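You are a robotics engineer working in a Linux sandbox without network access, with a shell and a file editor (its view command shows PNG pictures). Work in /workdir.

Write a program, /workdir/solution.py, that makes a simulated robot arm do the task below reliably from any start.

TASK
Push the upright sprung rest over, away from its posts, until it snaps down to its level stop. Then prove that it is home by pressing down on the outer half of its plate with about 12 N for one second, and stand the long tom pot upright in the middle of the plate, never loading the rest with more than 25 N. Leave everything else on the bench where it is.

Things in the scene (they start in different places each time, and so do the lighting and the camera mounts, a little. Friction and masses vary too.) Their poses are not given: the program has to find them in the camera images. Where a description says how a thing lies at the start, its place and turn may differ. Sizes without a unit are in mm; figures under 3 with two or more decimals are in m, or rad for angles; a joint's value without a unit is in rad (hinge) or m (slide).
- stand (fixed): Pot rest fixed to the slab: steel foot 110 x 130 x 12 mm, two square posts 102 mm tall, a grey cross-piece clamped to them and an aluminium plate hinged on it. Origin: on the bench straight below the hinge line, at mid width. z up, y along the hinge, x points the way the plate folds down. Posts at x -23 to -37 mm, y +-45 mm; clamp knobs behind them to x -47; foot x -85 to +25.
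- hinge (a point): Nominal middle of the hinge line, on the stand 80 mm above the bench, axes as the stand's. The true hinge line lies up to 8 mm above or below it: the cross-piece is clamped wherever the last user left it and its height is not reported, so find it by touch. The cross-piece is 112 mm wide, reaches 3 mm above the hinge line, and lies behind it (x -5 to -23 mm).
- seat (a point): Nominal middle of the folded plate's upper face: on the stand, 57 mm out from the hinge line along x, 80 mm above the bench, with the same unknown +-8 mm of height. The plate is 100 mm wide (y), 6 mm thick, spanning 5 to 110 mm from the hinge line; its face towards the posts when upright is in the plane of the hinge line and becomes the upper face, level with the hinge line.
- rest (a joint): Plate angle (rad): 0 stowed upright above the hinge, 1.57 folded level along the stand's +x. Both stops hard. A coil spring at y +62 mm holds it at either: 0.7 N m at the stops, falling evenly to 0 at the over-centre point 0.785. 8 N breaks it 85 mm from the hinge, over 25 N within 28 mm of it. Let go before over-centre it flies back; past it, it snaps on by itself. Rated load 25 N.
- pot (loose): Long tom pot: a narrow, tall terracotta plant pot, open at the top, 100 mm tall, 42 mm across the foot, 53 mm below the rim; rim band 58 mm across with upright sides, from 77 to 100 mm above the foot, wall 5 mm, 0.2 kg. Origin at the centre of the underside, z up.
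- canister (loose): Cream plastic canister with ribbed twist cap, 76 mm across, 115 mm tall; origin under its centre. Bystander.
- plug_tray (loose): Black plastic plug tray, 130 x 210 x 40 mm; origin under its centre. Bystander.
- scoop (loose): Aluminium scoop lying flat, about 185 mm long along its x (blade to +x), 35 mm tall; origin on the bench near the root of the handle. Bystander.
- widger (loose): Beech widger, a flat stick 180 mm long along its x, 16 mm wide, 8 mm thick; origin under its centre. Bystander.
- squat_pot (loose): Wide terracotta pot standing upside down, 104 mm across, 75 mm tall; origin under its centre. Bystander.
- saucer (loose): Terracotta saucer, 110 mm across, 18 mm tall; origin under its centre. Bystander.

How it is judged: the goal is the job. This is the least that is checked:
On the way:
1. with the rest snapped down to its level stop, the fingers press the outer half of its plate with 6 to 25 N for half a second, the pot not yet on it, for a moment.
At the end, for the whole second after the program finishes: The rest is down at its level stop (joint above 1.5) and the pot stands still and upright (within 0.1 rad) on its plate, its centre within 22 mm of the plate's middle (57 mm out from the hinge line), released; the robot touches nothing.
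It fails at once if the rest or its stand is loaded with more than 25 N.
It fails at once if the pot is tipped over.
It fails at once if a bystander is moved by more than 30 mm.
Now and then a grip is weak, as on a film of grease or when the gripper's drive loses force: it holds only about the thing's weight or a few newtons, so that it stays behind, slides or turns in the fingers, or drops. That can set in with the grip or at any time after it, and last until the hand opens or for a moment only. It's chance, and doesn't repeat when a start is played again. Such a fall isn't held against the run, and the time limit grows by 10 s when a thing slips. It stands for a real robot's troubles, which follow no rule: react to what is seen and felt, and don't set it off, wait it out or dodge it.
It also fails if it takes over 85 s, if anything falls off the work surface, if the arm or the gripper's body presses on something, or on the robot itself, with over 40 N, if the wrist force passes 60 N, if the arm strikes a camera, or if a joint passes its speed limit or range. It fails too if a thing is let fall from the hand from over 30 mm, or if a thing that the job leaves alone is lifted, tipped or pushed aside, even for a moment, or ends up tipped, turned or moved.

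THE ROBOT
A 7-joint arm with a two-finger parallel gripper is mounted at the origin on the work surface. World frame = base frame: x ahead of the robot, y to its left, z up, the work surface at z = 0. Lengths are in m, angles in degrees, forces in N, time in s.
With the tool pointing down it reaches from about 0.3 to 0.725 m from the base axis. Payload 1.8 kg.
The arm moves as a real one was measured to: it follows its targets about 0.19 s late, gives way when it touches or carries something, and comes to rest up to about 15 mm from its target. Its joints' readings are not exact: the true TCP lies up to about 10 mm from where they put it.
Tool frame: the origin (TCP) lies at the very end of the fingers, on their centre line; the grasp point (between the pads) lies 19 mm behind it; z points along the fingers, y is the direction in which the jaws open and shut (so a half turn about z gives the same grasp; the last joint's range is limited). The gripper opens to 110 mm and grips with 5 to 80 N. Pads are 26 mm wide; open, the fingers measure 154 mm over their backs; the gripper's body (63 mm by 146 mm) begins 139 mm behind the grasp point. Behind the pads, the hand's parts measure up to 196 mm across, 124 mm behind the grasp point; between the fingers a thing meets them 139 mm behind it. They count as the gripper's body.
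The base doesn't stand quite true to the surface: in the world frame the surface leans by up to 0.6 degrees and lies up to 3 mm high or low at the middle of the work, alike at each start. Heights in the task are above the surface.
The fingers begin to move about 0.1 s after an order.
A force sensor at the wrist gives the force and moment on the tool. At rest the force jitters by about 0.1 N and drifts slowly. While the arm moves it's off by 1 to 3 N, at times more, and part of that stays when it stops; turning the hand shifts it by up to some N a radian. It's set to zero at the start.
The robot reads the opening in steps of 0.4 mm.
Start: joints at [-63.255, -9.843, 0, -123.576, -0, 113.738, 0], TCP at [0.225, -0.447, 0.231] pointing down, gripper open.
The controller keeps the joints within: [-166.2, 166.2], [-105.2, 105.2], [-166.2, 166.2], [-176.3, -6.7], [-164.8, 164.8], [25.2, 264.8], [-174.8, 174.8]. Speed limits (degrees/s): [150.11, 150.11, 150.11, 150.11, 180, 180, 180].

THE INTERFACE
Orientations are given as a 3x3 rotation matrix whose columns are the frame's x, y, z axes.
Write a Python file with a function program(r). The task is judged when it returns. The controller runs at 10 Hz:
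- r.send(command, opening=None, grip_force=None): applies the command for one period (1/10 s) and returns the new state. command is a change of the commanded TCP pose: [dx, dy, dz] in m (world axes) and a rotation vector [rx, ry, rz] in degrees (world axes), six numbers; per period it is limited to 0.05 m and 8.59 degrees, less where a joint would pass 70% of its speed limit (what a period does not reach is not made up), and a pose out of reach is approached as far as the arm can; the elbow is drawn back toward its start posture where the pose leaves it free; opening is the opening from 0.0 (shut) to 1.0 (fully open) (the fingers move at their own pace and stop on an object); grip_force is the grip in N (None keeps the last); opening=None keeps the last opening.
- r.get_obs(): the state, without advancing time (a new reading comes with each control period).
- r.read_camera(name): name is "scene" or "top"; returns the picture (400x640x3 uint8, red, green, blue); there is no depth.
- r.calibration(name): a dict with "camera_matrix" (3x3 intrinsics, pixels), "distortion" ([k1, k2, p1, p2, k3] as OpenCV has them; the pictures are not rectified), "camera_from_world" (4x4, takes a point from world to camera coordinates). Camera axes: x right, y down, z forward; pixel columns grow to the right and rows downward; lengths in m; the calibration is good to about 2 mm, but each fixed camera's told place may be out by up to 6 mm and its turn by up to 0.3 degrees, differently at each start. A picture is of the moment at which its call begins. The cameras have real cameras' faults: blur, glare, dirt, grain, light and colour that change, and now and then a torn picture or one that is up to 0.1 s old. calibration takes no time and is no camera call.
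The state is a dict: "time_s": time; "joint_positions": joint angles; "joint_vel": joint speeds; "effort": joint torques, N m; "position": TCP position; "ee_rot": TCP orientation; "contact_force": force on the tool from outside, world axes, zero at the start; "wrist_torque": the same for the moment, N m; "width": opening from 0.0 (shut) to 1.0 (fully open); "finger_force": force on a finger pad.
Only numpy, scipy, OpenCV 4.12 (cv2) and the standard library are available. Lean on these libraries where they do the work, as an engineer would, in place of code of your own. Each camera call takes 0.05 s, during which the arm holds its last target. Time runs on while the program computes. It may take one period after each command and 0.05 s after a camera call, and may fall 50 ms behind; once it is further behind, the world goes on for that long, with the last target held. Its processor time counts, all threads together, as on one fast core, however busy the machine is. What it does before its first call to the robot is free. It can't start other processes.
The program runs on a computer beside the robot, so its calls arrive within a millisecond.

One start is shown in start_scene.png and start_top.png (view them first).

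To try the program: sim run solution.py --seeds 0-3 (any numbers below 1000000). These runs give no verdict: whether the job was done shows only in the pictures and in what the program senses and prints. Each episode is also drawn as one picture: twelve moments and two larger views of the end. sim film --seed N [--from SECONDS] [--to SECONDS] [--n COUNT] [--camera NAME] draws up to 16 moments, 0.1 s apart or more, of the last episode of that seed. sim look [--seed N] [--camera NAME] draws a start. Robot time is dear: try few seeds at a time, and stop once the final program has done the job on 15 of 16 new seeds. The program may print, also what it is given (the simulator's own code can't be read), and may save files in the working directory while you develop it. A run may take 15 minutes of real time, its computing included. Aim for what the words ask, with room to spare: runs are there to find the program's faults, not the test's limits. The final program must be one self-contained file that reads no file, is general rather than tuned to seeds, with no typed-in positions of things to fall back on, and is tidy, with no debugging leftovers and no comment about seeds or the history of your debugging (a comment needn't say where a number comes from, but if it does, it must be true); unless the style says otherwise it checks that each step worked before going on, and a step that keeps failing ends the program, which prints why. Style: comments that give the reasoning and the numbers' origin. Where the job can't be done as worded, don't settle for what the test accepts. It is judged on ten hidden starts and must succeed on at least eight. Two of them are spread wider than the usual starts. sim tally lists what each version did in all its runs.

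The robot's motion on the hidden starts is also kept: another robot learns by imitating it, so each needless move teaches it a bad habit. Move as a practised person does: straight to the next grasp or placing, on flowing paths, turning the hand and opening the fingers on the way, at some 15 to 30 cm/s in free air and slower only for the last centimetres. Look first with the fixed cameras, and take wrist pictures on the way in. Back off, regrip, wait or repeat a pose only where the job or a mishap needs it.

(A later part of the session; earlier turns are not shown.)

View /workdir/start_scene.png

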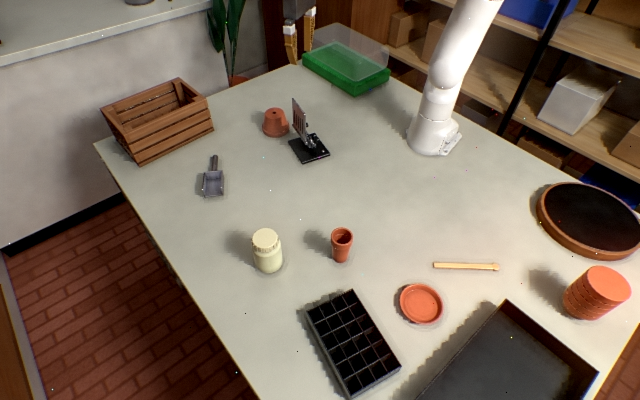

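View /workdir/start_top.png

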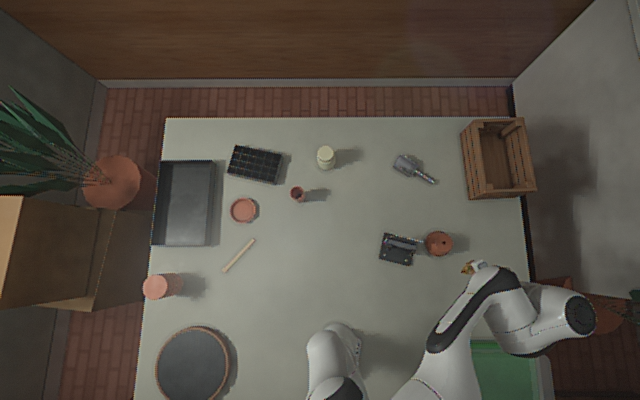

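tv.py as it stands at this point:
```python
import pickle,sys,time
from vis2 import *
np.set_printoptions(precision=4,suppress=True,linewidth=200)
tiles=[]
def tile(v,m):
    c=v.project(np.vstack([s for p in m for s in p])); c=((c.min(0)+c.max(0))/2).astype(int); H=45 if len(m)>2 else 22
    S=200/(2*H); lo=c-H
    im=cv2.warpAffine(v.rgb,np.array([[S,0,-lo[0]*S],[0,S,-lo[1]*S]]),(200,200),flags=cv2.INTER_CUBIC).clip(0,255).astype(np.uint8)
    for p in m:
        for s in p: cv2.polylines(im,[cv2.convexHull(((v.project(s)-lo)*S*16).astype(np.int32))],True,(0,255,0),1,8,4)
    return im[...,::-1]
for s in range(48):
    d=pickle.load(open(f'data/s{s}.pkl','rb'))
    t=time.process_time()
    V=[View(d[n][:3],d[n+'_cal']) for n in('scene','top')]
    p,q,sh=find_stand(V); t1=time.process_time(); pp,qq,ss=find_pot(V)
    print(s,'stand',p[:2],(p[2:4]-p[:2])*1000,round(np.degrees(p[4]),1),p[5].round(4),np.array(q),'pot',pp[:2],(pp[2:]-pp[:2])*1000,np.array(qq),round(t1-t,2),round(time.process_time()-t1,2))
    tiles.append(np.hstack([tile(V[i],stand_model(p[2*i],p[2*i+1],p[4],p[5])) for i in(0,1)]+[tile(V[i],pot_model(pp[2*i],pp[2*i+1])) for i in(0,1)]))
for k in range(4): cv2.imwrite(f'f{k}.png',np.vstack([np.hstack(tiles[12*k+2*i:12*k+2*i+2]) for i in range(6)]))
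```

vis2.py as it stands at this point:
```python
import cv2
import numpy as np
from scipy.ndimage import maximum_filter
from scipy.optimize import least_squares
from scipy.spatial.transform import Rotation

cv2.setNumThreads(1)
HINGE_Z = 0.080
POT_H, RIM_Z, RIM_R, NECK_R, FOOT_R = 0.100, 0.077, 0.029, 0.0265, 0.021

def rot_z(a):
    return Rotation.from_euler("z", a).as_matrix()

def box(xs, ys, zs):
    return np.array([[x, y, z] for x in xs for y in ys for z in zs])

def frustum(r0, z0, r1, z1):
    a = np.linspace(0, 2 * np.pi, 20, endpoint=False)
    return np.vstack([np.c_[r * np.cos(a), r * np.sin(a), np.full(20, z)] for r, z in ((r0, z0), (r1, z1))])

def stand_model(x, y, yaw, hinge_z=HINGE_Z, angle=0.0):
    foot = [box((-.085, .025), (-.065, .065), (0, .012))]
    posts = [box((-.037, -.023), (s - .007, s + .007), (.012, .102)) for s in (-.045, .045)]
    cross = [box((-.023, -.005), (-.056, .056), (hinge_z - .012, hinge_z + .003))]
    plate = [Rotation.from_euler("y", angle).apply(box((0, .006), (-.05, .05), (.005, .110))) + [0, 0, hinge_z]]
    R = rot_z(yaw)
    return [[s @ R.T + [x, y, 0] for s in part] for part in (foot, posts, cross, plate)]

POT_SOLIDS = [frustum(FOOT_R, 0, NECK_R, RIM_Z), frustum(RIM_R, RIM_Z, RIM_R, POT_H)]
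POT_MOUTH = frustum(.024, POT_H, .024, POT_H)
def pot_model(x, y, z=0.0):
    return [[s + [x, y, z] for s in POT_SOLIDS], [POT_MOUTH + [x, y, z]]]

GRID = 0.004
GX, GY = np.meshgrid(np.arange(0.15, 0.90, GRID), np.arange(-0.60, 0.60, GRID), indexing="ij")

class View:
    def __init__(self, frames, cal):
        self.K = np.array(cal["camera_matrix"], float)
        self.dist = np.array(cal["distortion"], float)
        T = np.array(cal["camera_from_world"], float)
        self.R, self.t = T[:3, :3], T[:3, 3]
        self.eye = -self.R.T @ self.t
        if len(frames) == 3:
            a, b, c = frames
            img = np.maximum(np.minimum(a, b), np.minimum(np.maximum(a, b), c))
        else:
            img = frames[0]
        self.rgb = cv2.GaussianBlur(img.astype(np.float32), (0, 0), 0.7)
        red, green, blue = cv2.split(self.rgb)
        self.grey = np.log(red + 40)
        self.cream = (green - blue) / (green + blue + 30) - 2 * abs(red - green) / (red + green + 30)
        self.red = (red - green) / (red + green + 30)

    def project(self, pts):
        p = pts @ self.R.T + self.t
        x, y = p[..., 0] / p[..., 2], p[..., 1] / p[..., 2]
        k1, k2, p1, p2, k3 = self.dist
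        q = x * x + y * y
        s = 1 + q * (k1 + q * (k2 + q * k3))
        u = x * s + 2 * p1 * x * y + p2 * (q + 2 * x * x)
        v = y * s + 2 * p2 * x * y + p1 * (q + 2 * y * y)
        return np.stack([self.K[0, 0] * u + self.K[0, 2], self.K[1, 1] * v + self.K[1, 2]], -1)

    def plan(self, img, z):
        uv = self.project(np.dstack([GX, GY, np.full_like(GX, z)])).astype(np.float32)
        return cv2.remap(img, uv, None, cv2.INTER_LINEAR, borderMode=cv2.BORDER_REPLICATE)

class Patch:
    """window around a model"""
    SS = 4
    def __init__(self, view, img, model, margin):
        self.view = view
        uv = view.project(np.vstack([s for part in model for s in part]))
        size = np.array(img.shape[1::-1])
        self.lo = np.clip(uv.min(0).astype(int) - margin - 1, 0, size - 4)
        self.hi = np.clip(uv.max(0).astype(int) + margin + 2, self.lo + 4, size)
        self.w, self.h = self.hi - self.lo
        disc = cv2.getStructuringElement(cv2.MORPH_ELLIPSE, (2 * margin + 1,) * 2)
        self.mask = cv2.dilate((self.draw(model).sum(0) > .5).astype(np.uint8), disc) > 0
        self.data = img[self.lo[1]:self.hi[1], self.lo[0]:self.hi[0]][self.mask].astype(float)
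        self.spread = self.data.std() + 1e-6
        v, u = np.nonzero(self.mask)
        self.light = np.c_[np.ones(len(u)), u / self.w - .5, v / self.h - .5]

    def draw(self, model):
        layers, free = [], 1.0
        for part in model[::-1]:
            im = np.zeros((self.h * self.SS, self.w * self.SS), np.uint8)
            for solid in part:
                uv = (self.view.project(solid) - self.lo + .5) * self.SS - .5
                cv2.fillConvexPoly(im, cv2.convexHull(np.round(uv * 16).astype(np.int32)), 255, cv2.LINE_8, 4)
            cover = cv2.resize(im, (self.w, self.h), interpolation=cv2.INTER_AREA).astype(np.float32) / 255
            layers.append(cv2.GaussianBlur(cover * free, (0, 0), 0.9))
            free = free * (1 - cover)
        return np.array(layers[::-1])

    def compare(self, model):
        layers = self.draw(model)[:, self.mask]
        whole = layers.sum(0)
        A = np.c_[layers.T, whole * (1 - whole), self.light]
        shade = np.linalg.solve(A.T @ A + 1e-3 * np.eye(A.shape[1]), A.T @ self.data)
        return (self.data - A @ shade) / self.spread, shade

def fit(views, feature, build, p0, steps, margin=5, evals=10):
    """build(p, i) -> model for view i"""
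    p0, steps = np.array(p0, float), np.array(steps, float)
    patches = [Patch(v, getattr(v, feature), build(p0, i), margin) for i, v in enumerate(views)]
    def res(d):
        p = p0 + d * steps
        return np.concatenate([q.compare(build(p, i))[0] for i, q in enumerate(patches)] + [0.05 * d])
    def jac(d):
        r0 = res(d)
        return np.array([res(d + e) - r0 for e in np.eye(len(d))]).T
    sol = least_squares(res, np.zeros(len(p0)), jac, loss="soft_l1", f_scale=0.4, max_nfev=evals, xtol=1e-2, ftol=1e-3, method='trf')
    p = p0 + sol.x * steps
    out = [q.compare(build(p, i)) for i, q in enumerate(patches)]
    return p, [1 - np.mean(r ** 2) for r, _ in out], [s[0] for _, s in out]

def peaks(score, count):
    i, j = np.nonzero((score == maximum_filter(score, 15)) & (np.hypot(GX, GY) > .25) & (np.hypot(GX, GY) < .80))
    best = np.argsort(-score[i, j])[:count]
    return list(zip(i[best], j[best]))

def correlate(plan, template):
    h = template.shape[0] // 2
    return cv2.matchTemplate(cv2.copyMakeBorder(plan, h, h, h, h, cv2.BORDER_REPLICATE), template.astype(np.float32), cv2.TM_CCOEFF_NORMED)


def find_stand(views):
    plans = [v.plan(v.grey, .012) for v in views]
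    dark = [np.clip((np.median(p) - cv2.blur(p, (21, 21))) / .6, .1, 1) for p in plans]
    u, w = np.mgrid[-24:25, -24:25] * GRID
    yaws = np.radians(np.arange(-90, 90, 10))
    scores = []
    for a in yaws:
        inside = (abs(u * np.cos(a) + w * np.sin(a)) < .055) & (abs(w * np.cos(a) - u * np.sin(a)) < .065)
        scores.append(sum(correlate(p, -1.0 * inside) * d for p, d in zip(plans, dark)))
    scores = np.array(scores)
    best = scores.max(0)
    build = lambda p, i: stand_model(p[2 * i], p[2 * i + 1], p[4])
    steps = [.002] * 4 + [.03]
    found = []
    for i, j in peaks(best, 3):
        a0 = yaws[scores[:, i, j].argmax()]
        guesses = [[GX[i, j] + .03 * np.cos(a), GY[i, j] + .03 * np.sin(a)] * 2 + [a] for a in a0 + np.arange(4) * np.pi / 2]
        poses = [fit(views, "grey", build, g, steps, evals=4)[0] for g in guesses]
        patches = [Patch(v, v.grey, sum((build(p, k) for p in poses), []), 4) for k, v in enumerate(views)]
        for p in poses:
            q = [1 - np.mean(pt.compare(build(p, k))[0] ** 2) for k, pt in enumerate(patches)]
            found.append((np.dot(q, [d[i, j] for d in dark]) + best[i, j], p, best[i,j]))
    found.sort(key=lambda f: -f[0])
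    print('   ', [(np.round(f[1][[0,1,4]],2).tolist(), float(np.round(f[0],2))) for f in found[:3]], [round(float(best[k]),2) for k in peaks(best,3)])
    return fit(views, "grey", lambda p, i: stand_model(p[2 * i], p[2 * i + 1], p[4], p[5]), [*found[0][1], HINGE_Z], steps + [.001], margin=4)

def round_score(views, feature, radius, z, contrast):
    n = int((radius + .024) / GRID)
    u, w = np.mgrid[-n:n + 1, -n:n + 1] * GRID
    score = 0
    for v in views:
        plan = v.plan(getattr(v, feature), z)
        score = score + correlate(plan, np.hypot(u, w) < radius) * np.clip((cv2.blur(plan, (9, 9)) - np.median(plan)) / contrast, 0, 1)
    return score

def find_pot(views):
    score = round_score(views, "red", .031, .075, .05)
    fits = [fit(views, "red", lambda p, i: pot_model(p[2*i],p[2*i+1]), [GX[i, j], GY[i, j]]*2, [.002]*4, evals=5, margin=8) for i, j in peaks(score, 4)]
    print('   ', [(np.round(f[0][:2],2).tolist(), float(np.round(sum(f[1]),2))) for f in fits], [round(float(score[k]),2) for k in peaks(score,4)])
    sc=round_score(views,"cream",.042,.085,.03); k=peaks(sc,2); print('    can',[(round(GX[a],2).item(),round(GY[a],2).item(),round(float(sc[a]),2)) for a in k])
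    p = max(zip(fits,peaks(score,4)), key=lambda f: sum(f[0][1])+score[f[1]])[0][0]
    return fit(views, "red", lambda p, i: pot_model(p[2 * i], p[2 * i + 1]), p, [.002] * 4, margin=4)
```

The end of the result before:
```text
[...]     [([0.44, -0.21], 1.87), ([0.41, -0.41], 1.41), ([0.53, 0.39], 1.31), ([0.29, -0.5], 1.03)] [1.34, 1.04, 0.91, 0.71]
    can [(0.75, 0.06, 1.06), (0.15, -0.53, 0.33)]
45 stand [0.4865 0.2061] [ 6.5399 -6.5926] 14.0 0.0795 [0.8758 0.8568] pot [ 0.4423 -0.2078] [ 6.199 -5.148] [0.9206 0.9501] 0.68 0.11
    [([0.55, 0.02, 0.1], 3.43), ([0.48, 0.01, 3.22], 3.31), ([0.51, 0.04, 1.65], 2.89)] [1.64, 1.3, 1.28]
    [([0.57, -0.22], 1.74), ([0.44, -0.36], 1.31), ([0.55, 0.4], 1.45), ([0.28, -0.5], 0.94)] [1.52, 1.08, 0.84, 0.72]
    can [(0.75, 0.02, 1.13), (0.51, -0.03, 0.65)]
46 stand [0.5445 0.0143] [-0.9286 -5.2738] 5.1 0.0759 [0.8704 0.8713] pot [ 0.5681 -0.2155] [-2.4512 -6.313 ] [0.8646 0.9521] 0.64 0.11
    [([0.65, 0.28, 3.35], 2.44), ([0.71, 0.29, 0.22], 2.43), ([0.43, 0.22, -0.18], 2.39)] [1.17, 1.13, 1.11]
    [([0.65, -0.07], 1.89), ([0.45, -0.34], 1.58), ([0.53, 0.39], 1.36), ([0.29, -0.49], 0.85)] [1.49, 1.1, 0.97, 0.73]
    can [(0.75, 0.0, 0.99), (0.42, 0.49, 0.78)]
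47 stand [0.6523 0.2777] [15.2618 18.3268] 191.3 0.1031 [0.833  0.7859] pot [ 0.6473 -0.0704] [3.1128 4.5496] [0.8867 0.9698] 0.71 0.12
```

```bash
cd /workdir; python3 - <<'E'
s=open('vis2.py').read()
a=s.index('def find_stand'); b=s.index('def round_score')
s=s[:a]+'''def find_stand(views):
    plans = [v.plan(v.grey, .012) for v in views]
    reds = [v.plan(v.red, .012) for v in views]
    neutral = 1 - np.clip(np.mean([cv2.blur(p, (21, 21)) - np.median(p) for p in reds], 0) / .15, 0, 1)
    u, w = np.mgrid[-24:25, -24:25] * GRID
    yaws = np.radians(np.arange(-90, 90, 10))
    scores = []
    for a in yaws:
        inside = (abs(u * np.cos(a) + w * np.sin(a)) < .055) & (abs(w * np.cos(a) - u * np.sin(a)) < .065)
        scores.append(sum(correlate(p, -1.0 * inside) for p in plans))
    scores = np.array(scores)
    best = scores.max(0) * (.5+.5*neutral)
    build = lambda p, i: stand_model(p[2 * i], p[2 * i + 1], p[4])
    steps = [.002] * 4 + [.03]
    found = []
    for i, j in peaks(best, 4):
        a0 = yaws[scores[:, i, j].argmax()]
        guesses = [[GX[i, j] + .03 * np.cos(a), GY[i, j] + .03 * np.sin(a)] * 2 + [a] for a in a0 + np.arange(4) * np.pi / 2]
        poses = [fit(views, "grey", build, g, steps, evals=4)[0] for g in guesses]
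        patches = [Patch(v, v.grey, sum((build(p, k) for p in poses), []), 7) for k, v in enumerate(views)]
        for p in poses:
            q = [1 - np.mean(pt.compare(build(p, k))[0] ** 2) for k, pt in enumerate(patches)]
            found.append((sum(q) + best[i, j], p, best[i,j],(i,j),sum(q)))
    found.sort(key=lambda f: -f[0])
    o=[f for f in found if f[3]!=found[0][3]][0]
    print('   S', np.round(found[0][1][[0,1,4]],2), 'flip %.2f other %.2f'%(found[0][0]-found[1][0],found[0][0]-o[0]), 'coarse %.2f %.2f q %.2f %.2f'%(found[0][2],o[2],found[0][4],o[4]), np.round(o[1][:2],2))
    return fit(views, "grey", lambda p, i: stand_model(p[2 * i], p[2 * i + 1], p[4], p[5]), [*found[0][1], HINGE_Z], steps + [.001], margin=4)

'''+s[b:]
open('vis2.py','w').write(s)
E
OMP_NUM_THREADS=1 python3 tv.py | grep '   S' | cat -n
```

```text
     1	   S [ 0.54  0.09 -0.31] flip 0.12 other 1.06 coarse 1.59 1.25 q 1.69 0.96 [0.2 0.6]
     2	   S [ 0.58 -0.16  0.34] flip 0.17 other 0.65 coarse 1.58 1.07 q 1.69 1.55 [0.39 0.6 ]
     3	   S [ 0.5   0.18 -0.28] flip 0.17 other 0.95 coarse 1.42 1.14 q 1.77 1.10 [0.22 0.58]
     4	   S [ 0.56 -0.18  0.08] flip 0.14 other 0.81 coarse 1.52 1.40 q 1.79 1.10 [ 0.76 -0.31]
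     5	   S [ 0.54  0.12 -0.29] flip 0.16 other 1.15 coarse 1.51 1.12 q 1.77 1.01 [ 0.73 -0.25]
     6	   S [ 0.41 -0.22 -0.14] flip 0.13 other 0.95 coarse 1.77 1.24 q 1.89 1.47 [0.7 0.3]
     7	   S [ 0.61  0.21 -0.06] flip 0.22 other 0.51 coarse 1.39 1.29 q 1.59 1.17 [0.7  0.32]
     8	   S [ 0.58 -0.07 -0.19] flip 0.20 other 1.00 coarse 1.70 1.29 q 1.83 1.25 [0.62 0.38]
     9	   S [0.48 0.22 0.2 ] flip 0.17 other 0.85 coarse 1.53 1.18 q 1.78 1.27 [0.63 0.4 ]
    10	   S [0.44 0.01 0.2 ] flip 0.15 other 0.86 coarse 1.60 1.24 q 1.76 1.26 [0.67 0.33]
    11	   S [ 0.55  0.11 -0.22] flip 0.15 other 0.76 coarse 1.65 1.26 q 1.78 1.42 [0.67 0.3 ]
    12	   S [ 0.6   0.14 -0.32] flip 0.18 other 0.44 coarse 1.43 1.33 q 1.49 1.16 [0.72 0.39]
    13	   S [ 0.6  -0.13 -0.23] flip 0.19 other 0.78 coarse 1.65 1.18 q 1.72 1.41 [0.68 0.3 ]
    14	   S [ 0.47 -0.18 -0.16] flip 0.10 other 1.28 coarse 1.72 0.99 q 1.86 1.32 [0.37 0.6 ]
    15	   S [ 0.45 -0.06  0.26] flip 0.19 other 0.60 coarse 1.53 1.22 q 1.82 1.53 [0.63 0.34]
    16	   S [ 0.44  0.23 -0.32] flip 0.21 other 0.89 coarse 1.68 1.24 q 1.86 1.41 [0.6  0.34]
    17	   S [ 0.58 -0.18 -0.13] flip 0.25 other 0.76 coarse 1.52 1.29 q 1.82 1.30 [0.7  0.32]
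    18	   S [ 0.65 -0.   -0.09] flip 0.06 other 0.49 coarse 1.55 1.27 q 1.60 1.39 [0.7  0.26]
    19	   S [ 0.54 -0.09 -0.3 ] flip 0.14 other 1.04 coarse 1.67 1.04 q 1.82 1.40 [0.4 0.6]
    20	   S [ 0.51 -0.12 -0.29] flip 0.14 other 1.06 coarse 1.74 1.17 q 1.80 1.31 [0.69 0.28]
    21	   S [ 0.41 -0.23  0.02] flip 0.15 other 0.92 coarse 1.61 1.21 q 1.76 1.24 [0.64 0.39]
    22	   S [ 0.52  0.25 -0.23] flip 0.09 other 0.66 coarse 1.51 1.20 q 1.68 1.33 [0.69 0.29]
    23	   S [ 0.62 -0.1   0.12] flip 0.24 other 0.59 coarse 1.48 1.23 q 1.65 1.30 [0.66 0.34]
    24	   S [ 0.65  0.17 -0.21] flip 0.12 other 0.75 coarse 1.45 1.02 q 1.49 1.16 [0.64 0.34]
    25	   S [ 0.45 -0.07  0.01] flip 0.19 other 0.74 coarse 1.60 1.28 q 1.79 1.37 [0.69 0.34]
    26	   S [ 0.55  0.11 -0.11] flip 0.17 other 0.85 coarse 1.69 1.28 q 1.84 1.39 [0.67 0.3 ]
    27	   S [0.59 0.08 0.16] flip 0.09 other 0.60 coarse 1.61 1.37 q 1.77 1.41 [0.67 0.31]
    28	   S [ 0.59 -0.19 -0.1 ] flip 0.24 other 0.77 coarse 1.60 1.19 q 1.77 1.41 [0.62 0.3 ]
    29	   S [ 0.59  0.23 -0.31] flip 0.22 other 0.90 coarse 1.52 1.23 q 1.71 1.10 [0.26 0.58]
    30	   S [ 0.57  0.17 -0.15] flip 0.10 other 0.91 coarse 1.56 1.35 q 1.69 1.00 [ 0.72 -0.3 ]
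    31	   S [0.53 0.19 0.07] flip 0.15 other 0.48 coarse 1.58 1.38 q 1.76 1.48 [0.71 0.39]
    32	   S [ 0.42 -0.11 -0.03] flip 0.15 other 0.84 coarse 1.65 1.43 q 1.73 1.12 [ 0.75 -0.27]
    33	   S [ 0.43  0.01 -0.13] flip 0.20 other 0.77 coarse 1.59 1.22 q 1.71 1.30 [0.66 0.29]
    34	   S [ 0.63 -0.16 -0.17] flip 0.24 other 0.80 coarse 1.64 1.23 q 1.77 1.37 [0.63 0.35]
    35	   S [0.44 0.32 0.13] flip 0.21 other 0.48 coarse 1.31 1.28 q 1.80 1.36 [0.68 0.35]
    36	   S [ 0.39 -0.19  0.32] flip 0.17 other 0.94 coarse 1.67 1.20 q 1.78 1.29 [0.69 0.28]
    37	   S [ 0.43  0.17 -0.04] flip 0.14 other 0.64 coarse 1.56 1.32 q 1.74 1.34 [0.71 0.3 ]
    38	   S [ 0.57 -0.22  0.16] flip 0.21 other 0.87 coarse 1.65 1.33 q 1.72 1.17 [0.64 0.39]
    39	   S [0.6  0.05 0.12] flip 0.21 other 1.00 coarse 1.62 1.15 q 1.77 1.24 [0.62 0.27]
    40	   S [ 0.43 -0.06 -0.15] flip 0.23 other 1.47 coarse 1.55 1.06 q 1.80 0.82 [0.23 0.58]
    41	   S [ 0.46 -0.14 -0.31] flip 0.12 other 0.50 coarse 1.43 1.30 q 1.74 1.36 [0.68 0.3 ]
    42	   S [0.47 0.28 0.24] flip 0.16 other 0.62 coarse 1.56 1.28 q 1.69 1.35 [0.62 0.3 ]
    43	   S [0.59 0.1  0.15] flip 0.26 other 0.84 coarse 1.64 1.35 q 1.82 1.26 [0.68 0.29]
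    44	   S [ 0.55 -0.    0.24] flip 0.15 other 0.86 coarse 1.66 1.28 q 1.82 1.34 [0.68 0.29]
    45	   S [0.59 0.05 0.33] flip 0.20 other 0.74 coarse 1.49 1.20 q 1.87 1.41 [0.69 0.28]
    46	   S [0.49 0.21 0.24] flip 0.19 other 0.84 coarse 1.56 1.24 q 1.81 1.29 [0.68 0.34]
    47	   S [0.55 0.02 0.1 ] flip 0.12 other 0.89 coarse 1.64 1.24 q 1.80 1.31 [0.66 0.3 ]
    48	   S [ 0.43  0.22 -0.26] flip 0.17 other 1.03 coarse 1.49 1.11 q 1.76 1.11 [0.66 0.36]
```

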